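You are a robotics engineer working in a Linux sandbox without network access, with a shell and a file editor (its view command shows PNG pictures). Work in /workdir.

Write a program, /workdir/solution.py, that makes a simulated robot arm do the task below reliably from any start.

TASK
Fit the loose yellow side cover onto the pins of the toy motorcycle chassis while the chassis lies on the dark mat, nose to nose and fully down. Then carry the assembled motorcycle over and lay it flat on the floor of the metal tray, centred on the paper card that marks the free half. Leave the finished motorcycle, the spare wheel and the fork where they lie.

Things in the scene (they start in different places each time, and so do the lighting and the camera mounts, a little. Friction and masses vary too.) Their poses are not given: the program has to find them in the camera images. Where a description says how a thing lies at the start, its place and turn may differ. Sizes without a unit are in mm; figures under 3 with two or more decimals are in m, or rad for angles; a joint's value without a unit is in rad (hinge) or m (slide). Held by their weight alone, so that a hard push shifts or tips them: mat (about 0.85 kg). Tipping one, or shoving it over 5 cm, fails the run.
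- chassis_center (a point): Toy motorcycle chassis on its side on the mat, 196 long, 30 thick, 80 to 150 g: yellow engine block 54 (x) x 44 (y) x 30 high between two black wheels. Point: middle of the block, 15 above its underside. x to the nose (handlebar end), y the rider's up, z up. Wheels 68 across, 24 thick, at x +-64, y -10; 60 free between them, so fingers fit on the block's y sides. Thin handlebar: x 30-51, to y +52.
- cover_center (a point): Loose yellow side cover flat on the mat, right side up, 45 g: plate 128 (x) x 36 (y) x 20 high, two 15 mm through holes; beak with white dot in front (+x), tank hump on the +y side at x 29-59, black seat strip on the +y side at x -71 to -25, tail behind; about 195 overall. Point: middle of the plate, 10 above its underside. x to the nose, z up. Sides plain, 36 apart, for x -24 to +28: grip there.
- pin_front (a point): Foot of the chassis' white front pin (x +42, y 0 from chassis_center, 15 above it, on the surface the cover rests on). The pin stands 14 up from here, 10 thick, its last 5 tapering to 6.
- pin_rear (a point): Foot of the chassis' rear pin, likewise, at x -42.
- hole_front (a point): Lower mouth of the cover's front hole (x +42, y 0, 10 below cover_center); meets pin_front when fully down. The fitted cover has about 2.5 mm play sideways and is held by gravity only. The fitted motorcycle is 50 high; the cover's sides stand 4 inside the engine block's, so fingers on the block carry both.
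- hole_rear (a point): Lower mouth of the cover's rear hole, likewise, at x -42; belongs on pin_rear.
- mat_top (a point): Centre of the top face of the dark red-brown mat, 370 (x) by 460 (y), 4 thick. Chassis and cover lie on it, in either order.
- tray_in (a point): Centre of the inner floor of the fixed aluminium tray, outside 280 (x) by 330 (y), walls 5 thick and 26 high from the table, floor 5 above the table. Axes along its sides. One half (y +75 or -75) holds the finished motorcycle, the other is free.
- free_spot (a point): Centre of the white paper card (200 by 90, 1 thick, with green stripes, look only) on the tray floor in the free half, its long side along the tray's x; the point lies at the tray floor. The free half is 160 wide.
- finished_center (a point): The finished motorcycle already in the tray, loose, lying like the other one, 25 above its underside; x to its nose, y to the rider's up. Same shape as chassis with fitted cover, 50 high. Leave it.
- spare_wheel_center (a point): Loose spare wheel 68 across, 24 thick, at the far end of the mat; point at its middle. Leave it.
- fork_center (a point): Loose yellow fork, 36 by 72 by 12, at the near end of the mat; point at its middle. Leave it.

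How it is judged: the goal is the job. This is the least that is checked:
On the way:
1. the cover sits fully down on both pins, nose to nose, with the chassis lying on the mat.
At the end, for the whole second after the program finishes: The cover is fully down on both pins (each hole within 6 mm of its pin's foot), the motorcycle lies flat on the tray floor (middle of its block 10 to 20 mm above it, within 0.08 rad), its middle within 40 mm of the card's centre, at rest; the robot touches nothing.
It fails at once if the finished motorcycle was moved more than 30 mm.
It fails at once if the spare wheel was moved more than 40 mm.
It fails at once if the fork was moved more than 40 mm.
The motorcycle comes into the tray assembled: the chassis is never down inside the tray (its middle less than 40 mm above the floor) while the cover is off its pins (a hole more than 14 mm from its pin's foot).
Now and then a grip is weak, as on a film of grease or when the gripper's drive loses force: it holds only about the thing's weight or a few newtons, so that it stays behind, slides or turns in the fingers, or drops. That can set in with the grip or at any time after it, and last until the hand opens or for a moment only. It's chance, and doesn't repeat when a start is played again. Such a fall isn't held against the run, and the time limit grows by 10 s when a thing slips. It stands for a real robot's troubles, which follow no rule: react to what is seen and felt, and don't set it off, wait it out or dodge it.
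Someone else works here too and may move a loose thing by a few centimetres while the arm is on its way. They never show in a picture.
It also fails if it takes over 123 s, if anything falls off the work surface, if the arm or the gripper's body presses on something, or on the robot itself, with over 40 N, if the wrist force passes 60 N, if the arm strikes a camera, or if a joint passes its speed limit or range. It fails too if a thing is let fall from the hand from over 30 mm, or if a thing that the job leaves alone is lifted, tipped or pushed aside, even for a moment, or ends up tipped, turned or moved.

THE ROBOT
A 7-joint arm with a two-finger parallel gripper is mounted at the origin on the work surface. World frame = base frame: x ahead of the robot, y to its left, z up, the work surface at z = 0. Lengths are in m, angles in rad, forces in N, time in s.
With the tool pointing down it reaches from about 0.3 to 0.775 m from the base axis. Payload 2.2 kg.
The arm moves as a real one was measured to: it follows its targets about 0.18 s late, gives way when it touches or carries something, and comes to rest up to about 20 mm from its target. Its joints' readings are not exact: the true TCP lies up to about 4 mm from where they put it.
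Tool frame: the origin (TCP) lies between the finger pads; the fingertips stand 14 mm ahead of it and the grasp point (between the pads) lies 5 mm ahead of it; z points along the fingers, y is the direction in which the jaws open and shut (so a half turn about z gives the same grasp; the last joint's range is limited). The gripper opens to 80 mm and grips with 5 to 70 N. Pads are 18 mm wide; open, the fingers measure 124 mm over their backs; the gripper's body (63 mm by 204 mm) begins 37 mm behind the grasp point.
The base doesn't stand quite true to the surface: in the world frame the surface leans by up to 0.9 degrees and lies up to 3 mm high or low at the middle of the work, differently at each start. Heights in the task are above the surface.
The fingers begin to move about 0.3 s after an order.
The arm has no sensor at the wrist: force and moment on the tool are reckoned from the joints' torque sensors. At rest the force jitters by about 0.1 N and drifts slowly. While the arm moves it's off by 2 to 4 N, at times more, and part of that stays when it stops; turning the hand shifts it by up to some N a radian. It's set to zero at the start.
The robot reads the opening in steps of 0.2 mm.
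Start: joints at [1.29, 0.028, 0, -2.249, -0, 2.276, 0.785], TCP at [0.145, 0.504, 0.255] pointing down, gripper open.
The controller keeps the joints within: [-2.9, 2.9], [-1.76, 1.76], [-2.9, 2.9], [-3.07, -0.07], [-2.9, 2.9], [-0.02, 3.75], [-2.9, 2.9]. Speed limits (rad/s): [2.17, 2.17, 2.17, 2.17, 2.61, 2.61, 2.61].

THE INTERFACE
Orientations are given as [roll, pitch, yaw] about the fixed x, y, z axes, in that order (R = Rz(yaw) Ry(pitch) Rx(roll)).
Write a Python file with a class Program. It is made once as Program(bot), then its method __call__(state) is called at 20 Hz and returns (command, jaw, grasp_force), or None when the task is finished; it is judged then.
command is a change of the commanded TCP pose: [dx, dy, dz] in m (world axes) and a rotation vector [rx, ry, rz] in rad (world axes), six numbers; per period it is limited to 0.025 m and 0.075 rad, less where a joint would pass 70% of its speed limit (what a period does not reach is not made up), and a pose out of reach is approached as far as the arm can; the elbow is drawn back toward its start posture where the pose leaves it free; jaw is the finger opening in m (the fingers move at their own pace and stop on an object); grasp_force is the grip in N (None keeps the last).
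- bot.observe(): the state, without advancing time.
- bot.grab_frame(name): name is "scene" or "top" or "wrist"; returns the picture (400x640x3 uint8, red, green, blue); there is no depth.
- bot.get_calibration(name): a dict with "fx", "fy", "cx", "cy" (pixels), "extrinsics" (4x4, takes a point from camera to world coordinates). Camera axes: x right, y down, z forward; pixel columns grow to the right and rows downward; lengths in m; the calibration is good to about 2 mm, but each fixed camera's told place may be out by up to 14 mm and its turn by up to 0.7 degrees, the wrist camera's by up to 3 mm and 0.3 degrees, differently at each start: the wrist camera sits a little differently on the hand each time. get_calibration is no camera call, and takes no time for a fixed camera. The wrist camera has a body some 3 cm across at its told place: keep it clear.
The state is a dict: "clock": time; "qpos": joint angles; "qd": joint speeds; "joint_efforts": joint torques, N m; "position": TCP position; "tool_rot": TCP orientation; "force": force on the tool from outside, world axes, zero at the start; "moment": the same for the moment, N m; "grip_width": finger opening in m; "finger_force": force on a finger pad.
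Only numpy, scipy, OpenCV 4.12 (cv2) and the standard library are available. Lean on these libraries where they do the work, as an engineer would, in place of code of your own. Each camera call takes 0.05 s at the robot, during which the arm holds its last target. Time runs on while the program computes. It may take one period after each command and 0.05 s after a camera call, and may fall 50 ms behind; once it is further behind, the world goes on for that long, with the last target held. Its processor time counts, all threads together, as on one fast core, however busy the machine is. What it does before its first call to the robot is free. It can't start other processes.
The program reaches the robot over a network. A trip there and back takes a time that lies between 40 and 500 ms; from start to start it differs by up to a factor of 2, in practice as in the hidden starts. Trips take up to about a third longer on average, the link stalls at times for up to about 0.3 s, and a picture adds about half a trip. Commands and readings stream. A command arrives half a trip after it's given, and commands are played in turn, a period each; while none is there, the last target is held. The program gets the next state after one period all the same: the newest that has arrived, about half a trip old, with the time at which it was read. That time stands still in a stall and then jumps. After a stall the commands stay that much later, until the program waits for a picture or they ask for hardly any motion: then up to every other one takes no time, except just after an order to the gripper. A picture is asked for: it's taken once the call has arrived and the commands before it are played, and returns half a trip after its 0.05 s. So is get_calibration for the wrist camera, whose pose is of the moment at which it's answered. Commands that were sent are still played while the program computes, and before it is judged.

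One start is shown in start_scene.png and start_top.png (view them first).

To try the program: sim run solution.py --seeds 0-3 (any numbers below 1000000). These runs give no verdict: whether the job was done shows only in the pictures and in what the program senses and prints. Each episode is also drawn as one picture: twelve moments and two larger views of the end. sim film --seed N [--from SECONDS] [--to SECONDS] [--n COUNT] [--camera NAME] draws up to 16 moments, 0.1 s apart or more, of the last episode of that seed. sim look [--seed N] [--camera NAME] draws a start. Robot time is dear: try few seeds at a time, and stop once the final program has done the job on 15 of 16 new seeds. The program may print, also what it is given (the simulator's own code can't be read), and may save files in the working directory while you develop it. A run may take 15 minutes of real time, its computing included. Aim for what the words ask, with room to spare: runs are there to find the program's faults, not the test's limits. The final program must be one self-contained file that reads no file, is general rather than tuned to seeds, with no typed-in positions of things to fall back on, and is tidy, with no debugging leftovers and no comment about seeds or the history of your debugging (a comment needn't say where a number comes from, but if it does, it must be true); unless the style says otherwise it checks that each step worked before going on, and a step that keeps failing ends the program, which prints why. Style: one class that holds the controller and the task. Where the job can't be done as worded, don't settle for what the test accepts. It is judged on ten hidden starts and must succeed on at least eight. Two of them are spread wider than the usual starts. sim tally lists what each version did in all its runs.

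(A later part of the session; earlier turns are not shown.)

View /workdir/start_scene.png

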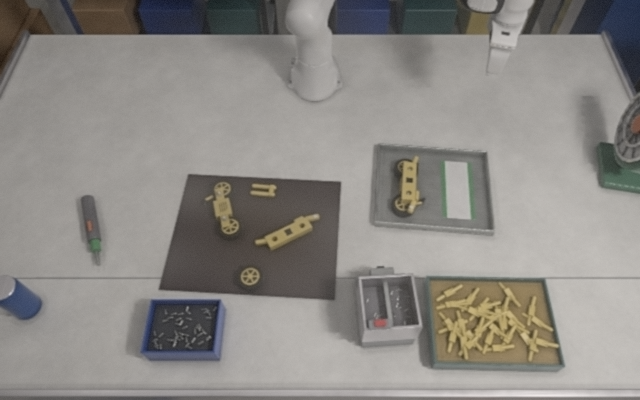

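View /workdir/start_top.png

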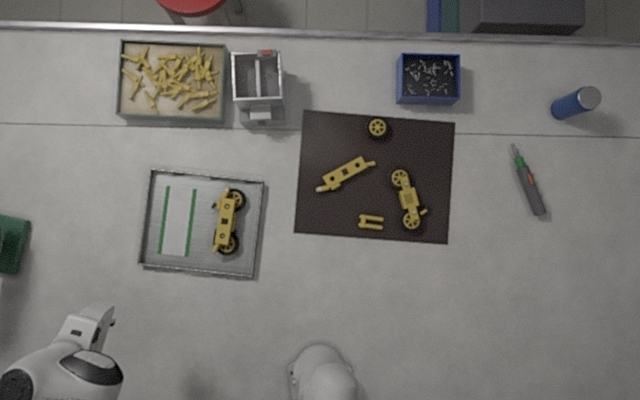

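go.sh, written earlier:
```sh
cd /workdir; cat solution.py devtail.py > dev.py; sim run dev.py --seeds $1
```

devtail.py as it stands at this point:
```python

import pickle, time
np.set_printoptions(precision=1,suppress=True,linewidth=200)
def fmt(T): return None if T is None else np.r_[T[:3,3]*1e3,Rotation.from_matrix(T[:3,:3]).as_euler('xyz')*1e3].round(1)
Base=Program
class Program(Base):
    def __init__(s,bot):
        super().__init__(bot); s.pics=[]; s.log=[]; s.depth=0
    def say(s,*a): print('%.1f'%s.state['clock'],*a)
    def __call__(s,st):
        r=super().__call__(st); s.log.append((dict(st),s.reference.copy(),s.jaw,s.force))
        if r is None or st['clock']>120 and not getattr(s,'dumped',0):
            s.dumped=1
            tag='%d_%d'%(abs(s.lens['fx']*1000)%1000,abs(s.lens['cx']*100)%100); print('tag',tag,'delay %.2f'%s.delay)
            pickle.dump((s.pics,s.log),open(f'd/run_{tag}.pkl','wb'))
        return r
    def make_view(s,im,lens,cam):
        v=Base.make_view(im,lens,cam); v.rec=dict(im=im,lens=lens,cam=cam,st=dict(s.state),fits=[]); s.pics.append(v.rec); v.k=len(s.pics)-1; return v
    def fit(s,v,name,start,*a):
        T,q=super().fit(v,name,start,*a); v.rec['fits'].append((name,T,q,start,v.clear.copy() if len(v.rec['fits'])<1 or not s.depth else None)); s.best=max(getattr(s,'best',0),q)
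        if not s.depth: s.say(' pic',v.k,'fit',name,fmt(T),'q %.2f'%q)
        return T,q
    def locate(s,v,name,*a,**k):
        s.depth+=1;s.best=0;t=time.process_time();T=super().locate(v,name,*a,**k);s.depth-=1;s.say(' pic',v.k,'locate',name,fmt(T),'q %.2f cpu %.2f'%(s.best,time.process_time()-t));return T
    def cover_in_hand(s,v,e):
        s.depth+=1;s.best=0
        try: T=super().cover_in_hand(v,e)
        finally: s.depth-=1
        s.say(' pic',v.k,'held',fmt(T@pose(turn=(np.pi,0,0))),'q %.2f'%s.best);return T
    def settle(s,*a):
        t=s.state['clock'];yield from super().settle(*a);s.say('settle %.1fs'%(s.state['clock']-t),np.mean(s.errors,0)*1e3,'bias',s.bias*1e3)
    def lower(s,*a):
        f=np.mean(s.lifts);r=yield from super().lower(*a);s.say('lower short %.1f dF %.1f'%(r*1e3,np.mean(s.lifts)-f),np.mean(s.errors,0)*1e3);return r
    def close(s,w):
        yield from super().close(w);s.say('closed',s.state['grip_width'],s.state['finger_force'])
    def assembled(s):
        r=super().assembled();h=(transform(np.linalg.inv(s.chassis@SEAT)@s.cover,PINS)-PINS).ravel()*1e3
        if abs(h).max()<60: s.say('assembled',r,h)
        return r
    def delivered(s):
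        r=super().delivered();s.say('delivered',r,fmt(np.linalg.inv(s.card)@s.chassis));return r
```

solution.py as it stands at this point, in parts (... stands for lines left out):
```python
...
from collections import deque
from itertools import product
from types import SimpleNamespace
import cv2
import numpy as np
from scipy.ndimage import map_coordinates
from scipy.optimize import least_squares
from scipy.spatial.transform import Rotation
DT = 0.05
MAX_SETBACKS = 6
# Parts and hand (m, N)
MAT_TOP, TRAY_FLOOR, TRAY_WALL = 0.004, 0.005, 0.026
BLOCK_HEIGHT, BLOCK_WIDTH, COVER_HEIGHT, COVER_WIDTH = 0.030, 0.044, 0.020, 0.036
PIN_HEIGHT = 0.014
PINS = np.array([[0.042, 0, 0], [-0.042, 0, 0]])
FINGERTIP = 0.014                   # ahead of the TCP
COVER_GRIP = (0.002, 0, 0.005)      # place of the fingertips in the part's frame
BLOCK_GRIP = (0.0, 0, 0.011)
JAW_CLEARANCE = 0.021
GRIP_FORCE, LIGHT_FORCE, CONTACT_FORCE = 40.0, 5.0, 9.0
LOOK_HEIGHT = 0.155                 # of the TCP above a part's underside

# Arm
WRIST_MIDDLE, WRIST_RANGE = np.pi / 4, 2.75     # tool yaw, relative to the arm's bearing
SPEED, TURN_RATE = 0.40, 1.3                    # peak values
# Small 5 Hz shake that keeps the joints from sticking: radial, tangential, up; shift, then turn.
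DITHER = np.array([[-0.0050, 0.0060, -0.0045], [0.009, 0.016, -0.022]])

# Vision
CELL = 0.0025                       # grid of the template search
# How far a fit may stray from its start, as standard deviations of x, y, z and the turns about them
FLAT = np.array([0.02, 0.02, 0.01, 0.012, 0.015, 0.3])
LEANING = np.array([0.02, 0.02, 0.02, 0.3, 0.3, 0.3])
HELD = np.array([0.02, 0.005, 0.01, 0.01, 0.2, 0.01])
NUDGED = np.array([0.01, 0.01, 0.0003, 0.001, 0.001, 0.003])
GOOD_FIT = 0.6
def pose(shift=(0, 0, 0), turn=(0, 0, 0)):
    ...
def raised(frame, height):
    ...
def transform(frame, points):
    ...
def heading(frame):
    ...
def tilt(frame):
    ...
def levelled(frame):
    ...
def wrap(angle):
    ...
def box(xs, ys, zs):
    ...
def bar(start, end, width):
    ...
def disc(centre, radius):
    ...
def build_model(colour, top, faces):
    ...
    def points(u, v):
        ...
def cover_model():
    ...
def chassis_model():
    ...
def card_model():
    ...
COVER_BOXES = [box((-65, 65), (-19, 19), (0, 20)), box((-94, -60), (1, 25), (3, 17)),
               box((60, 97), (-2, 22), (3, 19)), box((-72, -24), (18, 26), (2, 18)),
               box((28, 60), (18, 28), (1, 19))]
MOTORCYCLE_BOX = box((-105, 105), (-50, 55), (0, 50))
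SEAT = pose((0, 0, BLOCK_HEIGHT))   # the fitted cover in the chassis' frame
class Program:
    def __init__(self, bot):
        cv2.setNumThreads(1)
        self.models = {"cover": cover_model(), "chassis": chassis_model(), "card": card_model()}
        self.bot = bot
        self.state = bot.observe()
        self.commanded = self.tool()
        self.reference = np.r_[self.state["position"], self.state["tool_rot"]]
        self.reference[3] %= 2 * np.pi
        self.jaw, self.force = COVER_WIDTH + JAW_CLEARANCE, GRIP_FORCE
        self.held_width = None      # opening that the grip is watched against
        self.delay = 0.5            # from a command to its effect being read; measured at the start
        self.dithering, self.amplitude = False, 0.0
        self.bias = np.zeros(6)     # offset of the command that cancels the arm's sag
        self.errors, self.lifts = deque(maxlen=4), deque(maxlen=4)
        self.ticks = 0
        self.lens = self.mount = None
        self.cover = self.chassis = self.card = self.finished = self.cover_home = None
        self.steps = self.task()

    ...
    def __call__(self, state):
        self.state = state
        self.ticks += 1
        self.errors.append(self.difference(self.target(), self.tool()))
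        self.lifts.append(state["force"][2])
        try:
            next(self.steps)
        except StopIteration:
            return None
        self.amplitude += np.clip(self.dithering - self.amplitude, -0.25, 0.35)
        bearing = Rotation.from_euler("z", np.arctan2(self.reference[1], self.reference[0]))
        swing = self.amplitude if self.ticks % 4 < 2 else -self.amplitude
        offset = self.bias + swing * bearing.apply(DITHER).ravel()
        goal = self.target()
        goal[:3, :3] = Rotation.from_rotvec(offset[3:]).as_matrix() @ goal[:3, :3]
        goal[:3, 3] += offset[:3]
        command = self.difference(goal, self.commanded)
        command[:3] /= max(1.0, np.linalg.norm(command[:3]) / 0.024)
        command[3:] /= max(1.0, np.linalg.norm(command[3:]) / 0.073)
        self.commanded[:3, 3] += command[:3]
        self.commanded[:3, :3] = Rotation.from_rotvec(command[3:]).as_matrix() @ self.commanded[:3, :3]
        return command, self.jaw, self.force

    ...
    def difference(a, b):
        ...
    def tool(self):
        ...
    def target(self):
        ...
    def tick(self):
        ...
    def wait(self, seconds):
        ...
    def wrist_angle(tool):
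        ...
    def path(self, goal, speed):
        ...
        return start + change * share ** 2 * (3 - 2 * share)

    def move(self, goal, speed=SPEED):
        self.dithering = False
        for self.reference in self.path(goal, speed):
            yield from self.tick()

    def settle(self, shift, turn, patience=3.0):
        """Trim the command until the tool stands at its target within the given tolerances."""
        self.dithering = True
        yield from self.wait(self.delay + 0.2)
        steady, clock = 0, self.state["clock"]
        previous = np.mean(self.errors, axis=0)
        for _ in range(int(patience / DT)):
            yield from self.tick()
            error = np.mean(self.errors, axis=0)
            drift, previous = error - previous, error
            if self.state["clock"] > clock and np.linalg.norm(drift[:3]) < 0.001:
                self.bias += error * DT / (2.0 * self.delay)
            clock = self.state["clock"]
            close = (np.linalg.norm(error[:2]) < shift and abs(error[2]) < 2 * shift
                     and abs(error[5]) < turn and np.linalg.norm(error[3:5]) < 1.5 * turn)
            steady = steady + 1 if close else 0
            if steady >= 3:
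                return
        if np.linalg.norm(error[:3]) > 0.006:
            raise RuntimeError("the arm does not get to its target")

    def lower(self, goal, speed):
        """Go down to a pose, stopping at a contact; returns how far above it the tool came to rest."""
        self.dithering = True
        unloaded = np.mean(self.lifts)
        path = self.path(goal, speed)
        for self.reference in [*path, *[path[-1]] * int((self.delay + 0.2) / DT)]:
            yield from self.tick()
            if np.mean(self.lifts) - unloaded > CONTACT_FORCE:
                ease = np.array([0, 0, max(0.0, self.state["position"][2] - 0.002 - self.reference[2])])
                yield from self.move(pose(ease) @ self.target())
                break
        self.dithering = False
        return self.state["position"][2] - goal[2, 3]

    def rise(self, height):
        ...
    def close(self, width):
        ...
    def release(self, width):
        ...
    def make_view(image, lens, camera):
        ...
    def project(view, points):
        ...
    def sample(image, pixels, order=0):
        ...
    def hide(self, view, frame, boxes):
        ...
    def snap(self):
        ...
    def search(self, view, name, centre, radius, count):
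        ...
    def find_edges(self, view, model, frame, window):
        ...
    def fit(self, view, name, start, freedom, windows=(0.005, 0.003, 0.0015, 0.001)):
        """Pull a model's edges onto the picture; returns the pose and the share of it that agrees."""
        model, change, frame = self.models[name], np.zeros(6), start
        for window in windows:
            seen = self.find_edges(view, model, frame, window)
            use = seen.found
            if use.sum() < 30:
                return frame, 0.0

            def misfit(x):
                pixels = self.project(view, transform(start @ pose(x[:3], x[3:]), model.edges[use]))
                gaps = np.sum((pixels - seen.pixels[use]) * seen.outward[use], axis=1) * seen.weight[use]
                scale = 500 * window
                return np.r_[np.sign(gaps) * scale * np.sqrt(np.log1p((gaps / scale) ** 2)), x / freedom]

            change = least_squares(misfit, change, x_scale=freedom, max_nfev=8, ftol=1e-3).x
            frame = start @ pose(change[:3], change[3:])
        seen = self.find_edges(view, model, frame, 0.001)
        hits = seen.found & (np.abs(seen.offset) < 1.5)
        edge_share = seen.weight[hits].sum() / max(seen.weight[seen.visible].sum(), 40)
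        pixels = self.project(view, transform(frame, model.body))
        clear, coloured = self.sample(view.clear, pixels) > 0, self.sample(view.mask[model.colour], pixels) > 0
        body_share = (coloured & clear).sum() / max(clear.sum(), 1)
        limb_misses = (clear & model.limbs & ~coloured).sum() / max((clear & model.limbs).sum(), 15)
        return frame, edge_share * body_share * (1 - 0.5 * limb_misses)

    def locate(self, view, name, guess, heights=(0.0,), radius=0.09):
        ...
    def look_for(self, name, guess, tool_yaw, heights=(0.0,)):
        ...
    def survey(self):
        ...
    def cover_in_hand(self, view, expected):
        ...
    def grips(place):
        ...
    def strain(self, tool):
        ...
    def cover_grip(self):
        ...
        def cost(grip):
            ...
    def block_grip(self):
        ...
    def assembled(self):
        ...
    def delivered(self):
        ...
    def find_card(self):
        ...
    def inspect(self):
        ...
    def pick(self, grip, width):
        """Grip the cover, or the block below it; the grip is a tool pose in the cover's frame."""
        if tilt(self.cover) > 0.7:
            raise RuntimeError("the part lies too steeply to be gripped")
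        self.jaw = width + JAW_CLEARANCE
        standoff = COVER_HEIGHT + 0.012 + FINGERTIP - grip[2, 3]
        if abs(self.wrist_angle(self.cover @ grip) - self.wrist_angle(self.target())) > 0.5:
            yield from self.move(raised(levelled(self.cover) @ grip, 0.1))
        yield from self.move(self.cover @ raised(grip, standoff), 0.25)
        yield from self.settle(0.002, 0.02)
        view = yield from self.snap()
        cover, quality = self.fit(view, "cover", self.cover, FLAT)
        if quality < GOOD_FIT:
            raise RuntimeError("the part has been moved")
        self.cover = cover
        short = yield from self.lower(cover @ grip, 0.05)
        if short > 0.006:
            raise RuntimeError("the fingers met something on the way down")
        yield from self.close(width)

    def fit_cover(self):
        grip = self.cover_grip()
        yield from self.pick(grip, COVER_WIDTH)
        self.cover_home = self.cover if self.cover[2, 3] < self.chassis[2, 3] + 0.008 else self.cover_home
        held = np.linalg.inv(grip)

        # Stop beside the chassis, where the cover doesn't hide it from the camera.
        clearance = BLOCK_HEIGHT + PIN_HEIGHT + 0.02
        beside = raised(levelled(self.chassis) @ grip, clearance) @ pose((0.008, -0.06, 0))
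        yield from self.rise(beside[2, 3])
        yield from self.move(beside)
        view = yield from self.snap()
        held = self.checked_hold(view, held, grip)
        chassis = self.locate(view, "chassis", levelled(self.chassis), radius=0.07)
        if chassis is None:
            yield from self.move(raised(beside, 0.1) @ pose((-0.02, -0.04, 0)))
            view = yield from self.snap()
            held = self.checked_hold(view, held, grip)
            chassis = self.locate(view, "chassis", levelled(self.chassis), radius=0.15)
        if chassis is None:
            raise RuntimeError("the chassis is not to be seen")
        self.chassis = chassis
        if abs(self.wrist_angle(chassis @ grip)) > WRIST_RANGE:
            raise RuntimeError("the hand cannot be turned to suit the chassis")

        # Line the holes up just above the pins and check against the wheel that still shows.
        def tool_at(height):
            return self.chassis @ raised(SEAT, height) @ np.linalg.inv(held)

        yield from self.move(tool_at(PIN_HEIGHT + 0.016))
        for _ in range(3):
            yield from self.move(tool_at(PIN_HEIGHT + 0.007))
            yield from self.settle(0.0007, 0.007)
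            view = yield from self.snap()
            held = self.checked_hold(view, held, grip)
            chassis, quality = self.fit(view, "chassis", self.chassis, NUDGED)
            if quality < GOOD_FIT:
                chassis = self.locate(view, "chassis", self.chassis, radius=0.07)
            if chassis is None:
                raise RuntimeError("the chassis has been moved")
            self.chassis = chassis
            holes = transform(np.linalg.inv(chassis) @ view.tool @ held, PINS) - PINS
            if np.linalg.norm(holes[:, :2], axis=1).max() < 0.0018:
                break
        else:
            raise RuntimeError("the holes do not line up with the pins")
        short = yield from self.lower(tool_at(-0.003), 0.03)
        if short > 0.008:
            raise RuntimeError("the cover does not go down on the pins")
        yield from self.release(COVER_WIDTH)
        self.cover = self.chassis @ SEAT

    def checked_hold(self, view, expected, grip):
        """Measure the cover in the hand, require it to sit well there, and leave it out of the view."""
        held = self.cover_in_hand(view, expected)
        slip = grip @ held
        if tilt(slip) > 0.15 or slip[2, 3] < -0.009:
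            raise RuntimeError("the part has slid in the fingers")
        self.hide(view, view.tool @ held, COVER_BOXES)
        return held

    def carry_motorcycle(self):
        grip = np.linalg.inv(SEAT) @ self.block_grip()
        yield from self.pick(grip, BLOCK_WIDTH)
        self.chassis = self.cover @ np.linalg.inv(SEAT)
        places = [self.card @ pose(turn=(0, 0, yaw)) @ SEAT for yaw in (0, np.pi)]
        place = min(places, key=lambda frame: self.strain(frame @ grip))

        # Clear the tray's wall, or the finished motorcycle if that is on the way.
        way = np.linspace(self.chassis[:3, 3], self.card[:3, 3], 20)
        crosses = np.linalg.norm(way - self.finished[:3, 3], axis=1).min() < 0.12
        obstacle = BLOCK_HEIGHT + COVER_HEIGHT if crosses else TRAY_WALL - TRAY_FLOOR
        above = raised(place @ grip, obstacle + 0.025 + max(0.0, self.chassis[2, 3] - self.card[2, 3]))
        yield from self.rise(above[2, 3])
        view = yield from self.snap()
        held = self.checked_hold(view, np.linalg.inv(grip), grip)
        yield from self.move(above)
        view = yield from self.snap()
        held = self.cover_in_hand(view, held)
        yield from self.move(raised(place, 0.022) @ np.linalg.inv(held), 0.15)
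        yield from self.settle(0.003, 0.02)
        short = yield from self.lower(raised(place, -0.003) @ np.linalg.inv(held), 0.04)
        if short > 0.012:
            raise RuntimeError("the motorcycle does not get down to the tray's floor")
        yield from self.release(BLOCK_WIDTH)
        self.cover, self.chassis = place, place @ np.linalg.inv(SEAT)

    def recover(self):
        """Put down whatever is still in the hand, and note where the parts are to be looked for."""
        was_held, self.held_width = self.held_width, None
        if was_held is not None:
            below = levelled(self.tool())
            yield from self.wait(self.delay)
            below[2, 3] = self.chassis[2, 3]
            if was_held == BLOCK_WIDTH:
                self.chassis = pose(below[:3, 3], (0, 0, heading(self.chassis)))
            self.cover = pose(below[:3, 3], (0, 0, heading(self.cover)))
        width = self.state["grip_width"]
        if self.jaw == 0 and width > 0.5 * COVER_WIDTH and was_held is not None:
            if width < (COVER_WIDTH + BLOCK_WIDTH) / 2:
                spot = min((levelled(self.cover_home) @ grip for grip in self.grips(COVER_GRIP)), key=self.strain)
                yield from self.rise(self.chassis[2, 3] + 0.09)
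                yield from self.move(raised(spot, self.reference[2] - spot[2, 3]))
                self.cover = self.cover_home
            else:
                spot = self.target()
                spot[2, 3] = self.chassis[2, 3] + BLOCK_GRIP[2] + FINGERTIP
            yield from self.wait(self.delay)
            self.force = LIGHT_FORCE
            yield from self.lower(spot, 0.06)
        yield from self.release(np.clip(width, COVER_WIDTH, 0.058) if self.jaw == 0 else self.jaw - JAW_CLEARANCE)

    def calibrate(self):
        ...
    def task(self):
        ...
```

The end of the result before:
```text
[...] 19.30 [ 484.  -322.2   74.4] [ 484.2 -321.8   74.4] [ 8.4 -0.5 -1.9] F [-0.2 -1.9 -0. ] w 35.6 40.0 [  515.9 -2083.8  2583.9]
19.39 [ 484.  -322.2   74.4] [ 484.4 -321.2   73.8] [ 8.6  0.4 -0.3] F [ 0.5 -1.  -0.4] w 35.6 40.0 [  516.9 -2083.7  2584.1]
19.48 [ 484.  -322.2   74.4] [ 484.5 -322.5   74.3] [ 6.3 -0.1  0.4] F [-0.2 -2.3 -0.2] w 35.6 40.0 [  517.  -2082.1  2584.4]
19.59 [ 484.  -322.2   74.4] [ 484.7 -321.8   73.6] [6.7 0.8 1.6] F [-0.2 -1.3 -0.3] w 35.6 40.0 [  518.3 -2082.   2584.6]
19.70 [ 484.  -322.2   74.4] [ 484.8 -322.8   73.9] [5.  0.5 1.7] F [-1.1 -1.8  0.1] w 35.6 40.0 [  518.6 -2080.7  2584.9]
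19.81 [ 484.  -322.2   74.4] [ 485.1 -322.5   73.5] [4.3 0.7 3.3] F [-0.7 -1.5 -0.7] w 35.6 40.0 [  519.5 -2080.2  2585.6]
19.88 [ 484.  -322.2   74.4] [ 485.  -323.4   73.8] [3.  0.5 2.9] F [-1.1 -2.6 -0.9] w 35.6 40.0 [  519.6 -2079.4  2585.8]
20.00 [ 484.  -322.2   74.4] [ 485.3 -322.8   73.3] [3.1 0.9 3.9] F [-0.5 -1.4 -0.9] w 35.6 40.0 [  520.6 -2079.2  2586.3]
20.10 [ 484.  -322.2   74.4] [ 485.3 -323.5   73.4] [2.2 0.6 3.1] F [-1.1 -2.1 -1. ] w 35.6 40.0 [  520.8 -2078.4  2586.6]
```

```bash
cd /workdir; python3 - <<'E'
s=open('solution.py').read()
s=s.replace("swing = self.amplitude if self.ticks % 4 < 2 else -self.amplitude","swing = self.amplitude * DITHER_WAVE[self.ticks % len(DITHER_WAVE)]")
s=s.replace("\n\n# Vision\n","\nDITHER_WAVE = (1, 1, -1, -1)\n\n# Vision\n")
open('solution.py','w').write(s)
E
cat solution.py > ex4.py; cat >> ex4.py <<'E'
np.set_printoptions(precision=1,suppress=True,linewidth=200)
Base=Program
class Program(Base):
    def task(s):
        global DITHER,DITHER_WAVE
        s.calibrate();print(s.delay)
        T=lambda p,y: pose(p,(0,0,y))@pose(turn=(np.pi,0,0))
        w4,w6=(1,1,-1,-1),(1,1,0,-1,-1,0)
        for w,d in [(w4,(-5,6,-4.5)),(w4,(-7,5.5,-7)),(w6,(-5,4.5,-5)),(w6,(-7,4.5,-7.5))]:
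            DITHER_WAVE=w;DITHER=np.array([np.array(d)/1e3,[.009,.016,-.022] if len(w)==4 else [.008,.015,-.02]]);s.errors=deque(maxlen=len(w));print('---',w,d)
            for x,y in [(.45,.3),(.62,-.5)]:
                yield from s.move(T((x-.03,-.05,.17),y));yield from s.wait(.5);yield from s.move(T((x,0,.15),y))
                t=s.state['clock'];yield from s.settle(.0007,.007);print('settle %.1f'%(s.state['clock']-t),np.mean(s.errors,0)*1e3,'pp',np.ptp(s.errors,axis=0)*1e3,'bias',s.bias*1e3)
                s.dithering=False;yield from s.wait(.8);print('  off',s.errors[-1]*1e3)
                P=[]
                for _ in s.lower(T((x,0,.126),y),.025): P.append(s.state['position']-(x,0,.15));yield
                P=np.array([np.convolve(c,np.ones(len(w))/len(w),'valid') for c in np.array(P).T]).T*1e3
                print('  ',*[P[np.argmin(abs(P[:,2]+z))] for z in (3,7,12,18,30)])
E
sim run ex4.py --seeds 4
```

```text
seed 4: ran (70.08 s)
  peaks (forces smoothed over 0.04 s; joint_speed as a share of its limit): {'wrist_N': 1.68, 'joint_speed': 0.48}
  printed:
    0.5333
    --- (1, 1, -1, -1) (-5, 6, -4.5)
    settle 2.5 [ 0.1 -0.4  0.3 -0.2  5.3  2.5] pp [0.6 0.7 0.8 0.5 3.2 2. ] bias [ 4.7 -1.9  0.4 -1.7  9.1 -4.1]
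      off [-1.1  0.2  0.6  0.4  0.7  2.9]
       [ 1.  -0.1 -3.2] [ 0.7 -0.2 -6.8] [  0.5  -0.2 -11.7] [  0.4  -0.1 -17.6] [  0.6   0.  -22.2]
    settle 3.8 [-2.4  0.   1.2 -0.9 -1.5  0.2] pp [0.7 0.7 0.7 0.8 1.6 0.7] bias [ 0.1 -1.5  4.2 10.8  3.5  1.6]
      off [-1.4 -0.   1.  -2.9 -0.  -1.2]
       [-0.4  0.1 -3.1] [-1.5 -0.  -7.1] [ -2.   -0.1 -11.8] [ -2.4  -0.  -18.1] [ -2.7   0.6 -21.3]
    --- (1, 1, -1, -1) (-7, 5.5, -7)
    settle 2.4 [ 0.4 -0.1 -0.7 -4.2 -0.8 -1. ] pp [1.2 0.8 0.8 1.9 2.8 2.9] bias [ 4.  -0.9 -0.3 -3.6  2.7 -4. ]
      off [-0.8  0.1  0.7 -0.1 -0.8 -0.9]
       [ 0.6 -0.1 -2.8] [ 0.2 -0.  -6.7] [ -0.2   0.  -11.5] [ -0.3   0.  -18.5] [  0.2   0.1 -23.7]
    settle 3.8 [-0.7  0.1  0.7 -0.3 -3.6 -0.8] pp [0.9 0.6 1.4 0.3 2.7 0.5] bias [-0.7 -1.3  5.1 12.2  7.4 -0.3]
      off [-0.1  0.1 -0.3 -1.8 -3.  -0.9]
       [-2.5  0.1 -2.8] [-3.8  0.1 -7.1] [ -4.3   0.1 -11.4] [ -4.5   0.1 -17.1] [ -6.8   1.9 -23.8]
    --- (1, 1, 0, -1, -1, 0) (-5, 4.5, -5)
    settle 3.7 [-2.4  0.1  2.1  3.1  1.4  3.5] pp [0.9 1.  0.5 1.7 1.6 1.5] bias [ 3.8 -1.1  0.1 -8.3  1.9 -4.9]
      off [-3.1  0.1  2.1  5.7  2.6  3. ]
       [ 2.2 -0.1 -2.9] [ 1.3 -0.3 -6.7] [  0.9  -0.3 -12.1] [  0.5  -0.2 -18. ] [  0.8  -0.3 -23.3]
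    settle 3.8 [-1.2  0.3  1.   1.5 -4.7  0.2] pp [0.8 1.1 1.4 1.  2.8 2.1] bias [ 0.2 -1.2  4.3 14.5  6.   2.2]
      off [-0.1 -0.1  0.9 -1.  -5.1 -1.6]
       [-1.2 -0.1 -3.2] [-2.  -0.  -6.6] [ -2.4  -0.  -12.2] [ -2.6   0.  -18.2] [ -2.3   0.1 -20.9]
    --- (1, 1, 0, -1, -1, 0) (-7, 4.5, -7.5)
    settle 2.3 [ 0.  -0.5 -0.8 -8.9 -2.4 -1.3] pp [3.1 1.6 2.1 3.8 8.  4.9] bias [ 3.7 -0.7  0.1 -4.9  0.  -7. ]
      off [ 0.1 -0.4  1.6 -3.  -3.7  2.2]
       [ 0.2  0.3 -3.1] [-0.3  0.4 -6.9] [ -0.4   0.2 -11.9] [ -0.7   0.2 -18.3] [ -1.1   0.6 -24.2]
    settle 3.8 [-0.8  0.3  0.2  0.8 -3.4  0.3] pp [2.4 1.2 3.2 0.6 6.8 0.9] bias [-1.  -1.5  5.  11.6 10.4  3.5]
      off [ 0.4  0.3 -0.4 -1.  -3.9 -1. ]
       [-3.  -0.  -2.9] [-4.4  0.  -7.4] [ -4.8  -0.1 -11.7] [ -5.    0.  -18.3] [ -4.6   0.1 -20.4]
seed 4 drawn, picture: /workdir/pics/film_5_4.png
1 run
```

```bash
cd /workdir; python3 - <<'E'
s=open('solution.py').read()
def R(a,b):
    global s
    assert a in s,a
    s=s.replace(a,b)
def B(a,b,new):
    global s
    i=s.index(a);j=s.index(b,i);s=s[:i]+new+s[j:]
R("swing = self.amplitude * DITHER_WAVE[self.ticks % len(DITHER_WAVE)]","swing = self.amplitude if self.ticks % 4 < 2 else -self.amplitude")
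R("DITHER_WAVE = (1, 1, -1, -1)\n","")
R("[-0.0050, 0.0060, -0.0045]","[-0.0060, 0.0055, -0.0060]")
R("BLOCK_GRIP = (0.0, 0, 0.011)","BLOCK_GRIP = (0.0, 0, 0.009)")
R("use.sum() < 30","use.sum() < 12");R("seen.weight[seen.visible].sum(), 40)","seen.weight[seen.visible].sum(), 15)")
B("    def settle(","    def lower(",'''    def trim(self, axes):
        """Let one period pass and integrate the tracking error, which is returned, into the bias."""
        clock, previous = self.state["clock"], np.mean(self.errors, axis=0)
        yield from self.tick()
        error = np.mean(self.errors, axis=0)
        if self.state["clock"] > clock and np.linalg.norm((error - previous)[:3]) < 0.001:
            self.bias += error * axes * DT / (1.9 * self.delay)
        return error

    def settle(self):
        """Bring the tool to within a few mm of its target."""
        self.dithering = True
        yield from self.wait(self.delay + 0.1)
        for _ in range(int(3.5 / DT)):
            error = yield from self.trim(np.ones(6))
            if np.linalg.norm(error[:3]) < 0.003 and np.linalg.norm(error[3:]) < 0.025:
                return
        if np.linalg.norm(error[:3]) > 0.007:
            raise RuntimeError("the arm does not get to its target")

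    def home_in(self, goal):
        """Creep down to a pose and arrive exactly in line with it.

        The joints' friction pulls the tool aside whenever it starts to descend, so the sideways
        error is trimmed while it keeps descending, not beforehand.
        """
        self.dithering = True
        top = goal @ pose((0, 0, goal[2, 3] - self.reference[2]))
        self.reference = self.path(top, SPEED)[-1]
        step = goal[:3, 2] * (top[2, 3] - goal[2, 3]) * DT / (1.6 + 3 * self.delay)
        for count in range(int(9 / DT)):
            arriving = self.state["position"][2] + step[2] * self.delay / DT < goal[2, 3]
            if not arriving:
                self.reference[:3] += step
            error = yield from self.trim(np.array([1, 1, 0, 1, 1, 1]) * (count * DT > self.delay))
            if arriving and np.linalg.norm(error[:2]) + PINS[0, 0] * abs(error[5]) < 0.0014:
                return
        raise RuntimeError("the arm does not come into line")

''')
R("self.settle(0.002, 0.02)","self.settle()");R("self.settle(0.003, 0.02)","self.settle()")
B("    def fit_cover(","    def checked_hold(",'''    def fit_cover(self):
        grip = self.cover_grip()
        yield from self.pick(grip, COVER_WIDTH)
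        if self.cover[2, 3] < self.chassis[2, 3] + 0.008:
            self.cover_home = self.cover
        held = np.linalg.inv(grip)

        def tool_at(height):
            return self.chassis @ raised(SEAT, height) @ np.linalg.inv(held)

        for _ in range(3):
            held = yield from self.sight_chassis(held)
            yield from self.move(tool_at(PIN_HEIGHT + 0.02))
            view = yield from self.snap()
            held = self.checked_hold(view, held)
            chassis, quality = self.fit(view, "chassis", self.chassis, NUDGED, (0.003, 0.0015, 0.001))
            if quality > GOOD_FIT:
                break
        else:
            raise RuntimeError("the chassis is not under the cover")
        self.chassis = chassis
        yield from self.home_in(tool_at(PIN_HEIGHT + 0.003))
        short = yield from self.lower(tool_at(-0.004), 0.025)
        if short > 0.010:
            raise RuntimeError("the cover does not go down on the pins")
        yield from self.release(COVER_WIDTH)
        self.cover = self.chassis @ SEAT

    def sight_chassis(self, held):
        """Measure the chassis from beside it, where the cover doesn't hide it; returns the cover's hold."""
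        beside = raised(levelled(self.chassis) @ SEAT @ self.grip, PIN_HEIGHT + 0.024) @ pose((0.008, -0.065, 0))
        yield from self.rise(beside[2, 3])
        for viewpoint, radius in ((beside, 0.07), (beside @ pose((-0.01, -0.04, -0.08)), 0.15)):
            yield from self.move(viewpoint)
            view = yield from self.snap()
            held = self.checked_hold(view, held)
            chassis = self.locate(view, "chassis", levelled(self.chassis), radius=radius)
            if chassis is not None:
                self.chassis = chassis
                if abs(self.wrist_angle(chassis @ self.grip)) > WRIST_RANGE:
                    raise RuntimeError("the hand cannot be turned to suit the chassis")
                return held
        raise RuntimeError("the chassis is not to be seen")

''')
R("def checked_hold(self, view, expected, grip)","def checked_hold(self, view, expected)");R("slip = grip @ held","slip = self.grip @ held")
R("self.checked_hold(view, np.linalg.inv(grip), grip)","self.checked_hold(view, np.linalg.inv(grip))")
R("        self.jaw = width + JAW_CLEARANCE\n","        self.grip, self.jaw = grip, width + JAW_CLEARANCE\n")
R("        self.held_width = None      #","        self.grip = None            # the tool's pose in the cover's frame, as last gripped\n        self.held_width = None      #")
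R("spot = min((levelled(self.cover_home) @ grip for grip in self.grips(COVER_GRIP)), key=self.strain)","spot = levelled(self.cover_home) @ self.grips(COVER_GRIP)[int(self.grip[0, 0] < 0)]")
R('''        if short > 0.006:
            raise RuntimeError("the fingers met''','''        if short > 0.008:
            raise RuntimeError("the fingers met''')
open('solution.py','w').write(s)
E
cat >> devtail.py <<'E'
    def home_in(s,g):
        t=s.state['clock'];yield from super().home_in(g);s.say('home %.1fs'%(s.state['clock']-t),np.mean(s.errors,0)*1e3,'dz %.1f'%(1e3*(s.state['position'][2]-g[2,3])),'bias',s.bias*1e3)
E
sh go.sh 1-2
```

```text
seed 1: ran (92.81 s, 4.22 s of it while the program computed)
  peaks (forces smoothed over 0.04 s; joint_speed as a share of its limit): {'wrist_N': 8.04, 'joint_speed': 0.48}
  printed:
    3.4  pic 1 locate card [544.  442.3   4.6  -6.1  -2.9  75. ] q 0.98 cpu 0.13
    6.5  pic 2 locate cover [ 499.9 -120.2    5.5   -0.8   11.7 2289.6] q 0.90 cpu 0.11
    8.7 settle 1.3s [ 1.5 -1.1  2.1  7.4  2.6 -5.2] bias [ 2.9 -1.2  1.9  8.7 -0.3 -5. ]
    9.5  pic 3 fit cover [ 500.2 -117.9    4.2    0.9    6.3 2288.6] q 0.88
    11.1 lower short 2.5 dF -1.0 [ 3.  -1.6 -2.9 -0.8 -1.7 -1.6]
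    12.0 closed 0.035639 39.993141889572144
    16.2  pic 4 held [   3.1   -2.4   20.5   -4.4   23.7 3137.2] q 0.84
    16.2  pic 4 locate chassis [  482.4  -318.3     2.1   -15.6   -21.1 -2008.7] q 0.87 cpu 0.12
    17.9  pic 5 held [   3.1   -2.3   20.5   -2.6   22.9 3136. ] q 0.84
    17.9  pic 5 fit chassis [  483.   -317.1     2.    -15.5   -21.1 -2008.8] q 1.00
    20.9 home 3.1s [-0.8  0.8 -2.6 -1.  -2.6 -3. ] dz 2.5 bias [  3.6  -4.3   1.9 -11.2   0.3   1.5]
    22.9 lower short 6.7 dF 7.0 [-0.9  2.6 -7.   5.9  3.5  0.7]
    25.6  pic 6 locate cover [  481.8  -320.9    35.7  -135.8   -19.6 -2018.3] q 0.73 cpu 0.48
    25.6  pic 6 fit chassis [  478.9  -319.3    -0.8  -133.9   -35.6 -2010.7] q 0.99
    25.6 assembled False [ 1.5 -1.8  5.9  1.5 -1.3  7.3]
    27.4 settle 0.6s [ 0.6 -0.5  1.9 -1.2 17.7 -9.7] bias [  3.6  -4.3   2.  -11.3   1.2   1. ]
    28.3  pic 7 fit cover [  481.4  -322.     32.2  -125.8   -25.2 -2019.6] q 0.74
    29.9 lower short 0.7 dF 0.8 [-1.7  1.4 -1.2  1.1 -0.9 -2.7]
    30.8 closed 0.036774 39.21855976513143
    32.8  pic 8 held [   4.3   -3.3   15.9    7.9   54.6 3138.1] q 0.67
    32.8  pic 8 locate chassis [  484.1  -320.9     2.1   -22.    -21.8 -2012.9] q 0.92 cpu 0.13
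    34.6  pic 9 held [   4.4   -3.1   16.2   18.1   45.6 3139.7] q 0.63
    34.6  pic 9 fit chassis [  484.2  -319.8     2.1   -22.    -21.8 -2012.6] q 1.00
    37.9 home 3.2s [-0.9  0.6 -2.4 -6.7 -2.9 -2.2] dz 1.9 bias [ 3.  -4.   2.  -1.4 -3.1  0.9]
    39.8 lower short 7.8 dF 5.8 [-2.   1.5 -8.3  0.2  5.3 -0.7]
    42.5  pic 10 locate cover [  487.9  -323.2    36.     -4.5     2.1 -2014.6] q 0.77 cpu 0.54
    42.5  pic 10 fit chassis [  485.2  -324.1     3.5    -3.3   -19.  -2013.2] q 1.00
    42.5 assembled True [-1.4  1.8  1.7 -1.4  1.9  3.4]
    42.5 delivered False [ -116.   -759.8    -5.5    -8.8   -15.1 -2088.1]
    44.5 settle 0.6s [  1.9  -1.7   1.3 -14.2   3.6  -5.1] bias [ 3.1 -4.1  2.1 -2.2 -2.9  0.6]
    45.3  pic 11 fit cover [  489.2  -322.5    34.6    -8.5    -6.6 -2011.9] q 0.79
    47.6 lower short 3.0 dF 1.0 [ 1.8 -0.8 -2.6 -6.9  2.9 -0.9]
    48.5 closed 0.043810999999999996 39.99831140041351
    Setback at 50 s: the part is not in the hand as it should be.
    53.7 lower short 2.1 dF -1.1 [ 1.7 -0.7 -1.7 -5.3  0.5 -0. ]
    56.5  pic 13 locate cover [  488.1  -323.5    36.1    -3.4    -0.7 -2019.1] q 0.72 cpu 0.46
    56.5  pic 13 fit chassis [  485.4  -324.3     3.8    -0.6   -21.9 -2015.3] q 1.00
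    56.5 assembled True [-1.1  2.   1.5 -1.1  2.3  3.3]
    56.5 delivered False [ -115.9  -760.     -5.2    -6.1   -18.  -2090.1]
    58.4 settle 0.7s [-1.5  0.2  1.5 -3.  -3.9 -2.7] bias [ 3.  -4.1  2.2 -2.3 -3.1  0.4]
    59.2  pic 14 fit cover [  488.8  -322.1    34.9    -3.5    -9.1 -2013.3] q 0.79
    61.5 lower short 2.5 dF 0.2 [ 1.6 -0.6 -2.5 -5.7  2.6 -0.2]
    62.4 closed 0.043810999999999996 39.97919976711273
    63.9  pic 15 held [   1.3   -0.1   -4.9   -2.5   11.6 3137.2] q 0.64
    Setback at 68 s: the part is not in the hand as it should be.
    71.4 lower short 1.3 dF 0.5 [ 1.6  7.4 -1.   6.5 -8.6  4.2]
    76.0  pic 17 locate cover [539.4 433.9  34.2 -84.2  18.3  67.5] q 0.76 cpu 0.54
    76.0  pic 17 fit chassis [539.6 431.    0.9 -79.5  27.4  56.2] q 0.90
    76.0 assembled True [-1.   0.7  3.8 -1.  -0.2  3. ]
    76.0 delivered False [ -5.2 -10.9  -3.8 -73.5  30.3 -18.6]
    80.1 settle 1.6s [-0.4  2.7  0.9  1.8  9.3 -5. ] bias [ 3.   0.5  3.   0.8  6.4 -7.9]
    81.0  pic 18 fit cover [541.3 436.8  35.8 -79.8  15.2  72.8] q 0.78
    83.2 lower short 2.2 dF 0.8 [ 1.3  1.8 -1.9  7.1  1.1  4.7]
    84.1 closed 0.044265 39.61030072281574
    Setback at 85 s: the part is not in the hand as it should be.
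    88.3 lower short 0.3 dF 3.3 [ 1.1  2.  -1.   7.5 -0.5  5.7]
    91.1  pic 20 locate cover [541.5 437.   34.2  -3.8   8.4  71.3] q 0.88 cpu 0.22
    91.1  pic 20 fit chassis [541.6 434.9   2.6   1.   12.1  65.3] q 1.00
    91.1 assembled True [-0.3  2.3  1.7 -0.3  1.8  1.4]
    91.1 delivered True [-3.  -7.1 -2.1  7.1 15.  -9.6]
    Done: the assembled motorcycle lies on the card.
    tag 441_52 delay 0.49
seed 2: stopped at 143.01 s: out of time (143.01 s, 8.41 s of it while the program computed)
  peaks (forces smoothed over 0.04 s; joint_speed as a share of its limit): {'wrist_N': 7.36, 'joint_speed': 0.45}
  printed:
    3.7  pic 1 locate card [434.5 221.9   5.7  -3.5 -14.  -77.1] q 1.00 cpu 0.13
    6.9  pic 2 locate cover [  437.2  -299.     -0.1     1.3    -6.9 -1876.1] q 0.90 cpu 0.12
    9.3 settle 1.6s [ 1.  -1.1  2.5  6.3 -3.  -6.7] bias [ 3.1 -2.6  2.7  8.1 -7.7 -7.3]
    10.3  pic 3 fit cover [  437.9  -297.6    -0.5     0.9    -8.2 -1874.3] q 0.90
    11.9 lower short 2.7 dF 0.5 [ 2.1 -2.6 -3.3 -2.8 -2.3  0.2]
    12.9 closed 0.035639 39.98419404029846
    17.3  pic 4 held [ -1.8   0.2  20.4   0.3 -14.9   0.5] q 0.90
    17.3  pic 4 locate chassis [ 523.6 -446.1   -2.    22.4   13.5  380.8] q 0.79 cpu 0.37
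    19.4  pic 5 held [ -1.8   0.2  20.3   1.7 -23.6   2.5] q 0.70
    19.4  pic 5 fit chassis [ 524.3 -446.1   -2.3   22.5   13.7  384.8] q 0.99
    22.8 home 3.4s [-0.2  0.4 -2.7 -3.5 -3.9 -3.9] dz 2.7 bias [ 2.4 -3.7  2.7 -4.7  6.1  1.3]
    24.8 lower short 6.2 dF 4.5 [ 0.3  1.5 -5.9  2.  -1.6 -0.3]
    27.6  pic 6 locate cover [ 523.6 -450.9   30.    -2.8    6.3  392.8] q 0.80 cpu 0.46
    27.6  pic 6 fit chassis [ 522.8 -449.1   -3.7   -2.9   17.4  387.6] q 1.00
    27.6 assembled False [-0.6 -1.8  4.1 -0.6 -2.2  3.2]
    29.6 settle 0.7s [ 1.2 -1.5  2.1 -9.6 -0.2  1.2] bias [ 2.5 -3.8  2.8 -5.1  6.1  1.3]
    30.5  pic 7 fit cover [ 525.  -450.    29.1   -5.9    9.9  393.3] q 0.81
    32.1 lower short 0.9 dF 0.2 [ 1.9 -2.5 -1.7 -8.3 -4.8 -0.6]
    33.1 closed 0.035865999999999995 20.461814403533936
    35.1  pic 8 held [-1.6  0.4 20.5 -1.4 -8.8  3.4] q 0.90
    35.1  pic 8 locate chassis [ 523.9 -450.3   -2.5   14.7   12.1  391. ] q 0.78 cpu 0.38
    37.1  pic 9 held [ -1.6   0.4  20.5  -1.5 -10.8   5. ] q 0.69
    37.1  pic 9 fit chassis [ 525.7 -450.5   -2.7   14.8   12.1  393.1] q 0.99
    40.6 home 3.5s [-0.3  0.1 -3.7 -4.2 -2.   0.3] dz 3.0 bias [ 2.2 -3.8  2.8  1.2 -1.4 -1.3]
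    42.6 lower short 2.5 dF 2.9 [ 0.9 -1.  -3.  -4.   0.2  1.1]
    45.5  pic 10 locate cover [ 523.2 -451.4   27.6  -25.3    7.3  389.7] q 0.78 cpu 0.49
    45.5  pic 10 fit chassis [ 522.4 -450.6   -6.1  -25.3   19.   389.1] q 1.00
    45.5 assembled False [-0.2 -1.8  4.2 -0.2 -1.9  3.2]
    47.4 settle 0.7s [ -1.2   0.6   2.3 -17.8  10.   -5.7] bias [ 2.1 -3.8  3.   0.4 -1.  -1.6]
    48.4  pic 11 fit cover [ 526.4 -451.4   29.2  -25.3    4.9  393.8] q 0.80
    49.9 lower short 1.3 dF -0.8 [ 1.5 -1.3 -1.9 -5.8  3.2  2.6]
    50.9 closed 0.035639 40.009501576423645
    52.9  pic 12 held [ -2.1   0.3  21.7  -2.3 -20.1   4.3] q 0.91
    52.9  pic 12 locate chassis [ 525.  -452.4   -2.7    7.8   14.6  388.7] q 0.78 cpu 0.44
    55.0  pic 13 held [ -2.3   0.2  21.6   0.2 -35.6   3.3] q 0.70
    55.0  pic 13 fit chassis [ 526.6 -452.4   -2.8    7.9   14.6  390.3] q 0.99
    58.4 home 3.5s [-0.5  0.3 -3.  -7.2  1.4 -0.8] dz 2.8 bias [ 2.6 -4.   3.   1.1 -0.5 -0.8]
    60.4 lower short 7.2 dF 4.2 [-1.2  1.2 -6.6 -1.6  3.8  1.7]
    63.3  pic 14 locate cover [ 528.7 -456.7   31.8    1.9   -0.   386.7] q 0.81 cpu 0.24
    63.3  pic 14 fit chassis [ 525.6 -454.8   -3.4    1.3   14.2  385.9] q 1.00
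    63.3 assembled False [ 1.6 -2.8  5.8  1.6 -2.9  4.6]
    65.0 settle 0.7s [  1.4  -1.7   1.1 -16.7   8.7  -4.2] bias [ 2.7 -4.   3.   0.3 -0.  -1. ]
    65.9  pic 15 fit cover [ 529.4 -455.9   29.    -0.1    1.3  383.2] q 0.81
    67.5 lower short 1.6 dF -1.0 [ 0.5 -0.8 -1.9 -7.2  3.3  1.6]
    68.5 closed 0.035639 39.965786933898926
    70.6  pic 16 held [ -2.2   0.2  19.7  -1.2 -19.3   0.7] q 0.89
    70.6  pic 16 locate chassis [ 527.9 -456.9   -2.8   12.6   13.2  386.7] q 0.78 cpu 0.39
    72.6  pic 17 held [ -2.3   0.2  19.7  -0.8 -27.    1.9] q 0.68
    72.6  pic 17 fit chassis [ 529.7 -457.    -2.9   12.7   13.2  388.5] q 0.99
    76.0 home 3.5s [-0.5  0.3 -2.9 -6.2 -1.1 -0.1] dz 2.4 bias [ 2.3 -3.8  3.  -0.5  0.9 -0.8]
    78.0 lower short 6.1 dF 3.4 [-0.7  0.7 -6.2 -0.5  2.3  1.6]
    80.9  pic 18 locate cover [ 531.7 -460.4   33.1   -4.3   -6.9  395.7] q 0.79 cpu 0.48
    80.9  pic 18 fit chassis [ 528.2 -458.6   -3.4   -5.    10.9  389.5] q 1.00
    80.9 assembled False [ 2.1 -2.9  7.3  2.1 -3.4  5.8]
    82.8 settle 0.7s [  0.4  -1.2   1.3 -11.2   4.1   3.7] bias [ 2.3 -3.8  3.1 -1.   1.1 -0.6]
    83.8  pic 19 fit cover [ 531.8 -459.7   29.1   -5.6   -6.   388.4] q 0.79
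    85.4 lower short 1.1 dF 0.1 [ 0.8 -1.  -1.7 -4.7  0.8  1. ]
    86.4 closed 0.035639 39.98066067695618
    88.5  pic 20 held [ -2.3   0.3  19.8   0.2 -22.4   1.4] q 0.90
    88.5  pic 20 locate chassis [ 529.8 -460.7   -2.8   13.4   14.   389.6] q 0.78 cpu 0.36
    90.5  pic 21 held [ -2.4   0.2  19.9   1.4 -26.9   0.7] q 0.70
    90.5  pic 21 fit chassis [ 531.7 -460.8   -2.9   13.5   14.   391.6] q 0.99
    93.9 home 3.4s [-0.4  0.4 -3.1 -5.7 -2.2 -0.3] dz 2.4 bias [ 2.4 -3.9  3.1  0.3  1.  -1. ]
    95.9 lower short 6.6 dF 2.0 [-0.5  0.9 -6.3 -0.3  1.9  1.3]
    98.8  pic 22 locate cover [ 532.7 -464.    31.6    1.9   -3.3  393.8] q 0.80 cpu 0.49
    98.8  pic 22 fit chassis [ 530.  -462.1   -3.3    1.7   11.5  390.9] q 1.00
    98.8 assembled False [ 1.4 -2.7  5.6  1.4 -2.9  4.3]
    100.7 settle 0.7s [  0.5  -1.7   1.5 -11.7   3.2   2.3] bias [ 2.4 -4.   3.2 -0.3  1.2 -0.9]
    101.7  pic 23 fit cover [ 533.4 -463.3   29.    -0.5    0.8  390.7] q 0.79
    103.3 lower short 1.7 dF -0.7 [ 0.7 -0.9 -1.9 -6.2  1.4  1.5]
    104.3 closed 0.035639 39.98589634895325
    106.3  pic 24 held [ -2.2   0.2  19.8  -0.2 -21.4   3.1] q 0.89
    106.3  pic 24 locate chassis [ 531.7 -464.6   -3.     5.7   11.8  392.6] q 0.78 cpu 0.36
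    108.4  pic 25 held [ -2.3   0.2  19.8   1.2 -24.3   3.1] q 0.70
    108.4  pic 25 fit chassis [ 533.8 -464.6   -3.1    5.8   11.9  394. ] q 0.99
    111.8 home 3.4s [-0.5  0.5 -3.1 -4.6 -2.3 -0.3] dz 2.8 bias [ 2.4 -3.9  3.2 -0.3  0.9 -1. ]
    113.8 lower short 6.7 dF 1.2 [-0.5  0.6 -6.3 -0.1  0.9  1.2]
    116.7  pic 26 locate cover [ 534.6 -467.4   31.6    0.    -0.8  399.2] q 0.78 cpu 0.44
    116.7  pic 26 fit chassis [ 531.6 -465.5   -4.1   -0.3   14.1  394.1] q 1.00
    116.7 assembled False [ 1.6 -2.7  6.4  1.6 -3.1  5.1]
    118.7 settle 0.7s [  0.2  -1.7   1.3 -11.4   3.1   2.8] bias [ 2.4 -4.   3.2 -0.9  1.  -0.8]
    119.6  pic 27 fit cover [ 535.3 -467.    29.    -3.9    4.8  396.2] q 0.78
    tag 441_52 delay 0.54
    121.2 lower short 1.3 dF -0.9 [ 0.7 -0.9 -1.9 -6.1  2.2  1.3]
    122.2 closed 0.035639 39.9934583902359
    124.3  pic 28 held [ -2.    0.3  19.7  -1.6 -14.5   2.3] q 0.90
    124.3  pic 28 locate chassis [ 533.7 -468.2   -2.9    9.5   15.9  394.7] q 0.78 cpu 0.38
    126.3  pic 29 held [ -2.3   0.3  19.9  -0.8 -24.2   0.7] q 0.71
    126.3  pic 29 fit chassis [ 535.5 -468.3   -3.     9.6   15.9  398. ] q 0.99
    129.8 home 3.5s [-0.6  0.9 -3.5 -5.4 -0.7 -0.9] dz 2.6 bias [ 1.9 -3.8  3.2 -0.2  0.7 -1.1]
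    131.8 lower short 6.3 dF 2.0 [ 0.2  0.6 -6.5 -1.   1.4  1.6]
    134.7  pic 30 locate cover [ 536.1 -471.5   32.   -15.9    0.1  399.3] q 0.80 cpu 0.44
    134.7  pic 30 fit chassis [ 533.7 -469.7   -3.9  -16.    12.1  395.2] q 1.00
    134.7 assembled False [ 1.1 -2.9  6.3  1.1 -3.3  5.3]
    136.6 settle 0.7s [ -0.3  -0.7   2.1 -15.8   5.8   0.6] bias [ 1.9 -3.9  3.3 -1.   1.  -1.1]
    137.6  pic 31 fit cover [ 537.  -470.4   29.2  -18.2    2.   395.3] q 0.79
    139.2 lower short 1.7 dF -0.4 [ 1.2 -1.  -1.8 -6.3  1.9  1.7]
    140.2 closed 0.035639 39.954548478126526
    142.2  pic 32 held [ -2.    0.4  20.2   0.7 -19.1  -2. ] q 0.90
    142.2  pic 32 locate chassis [ 534.6 -471.2   -2.6    5.8   12.2  398.4] q 0.81 cpu 0.12
seed 1 drawn, picture: /workdir/pics/film_7_1.png
seed 2 drawn, picture: /workdir/pics/film_7_2.png
2 run
```

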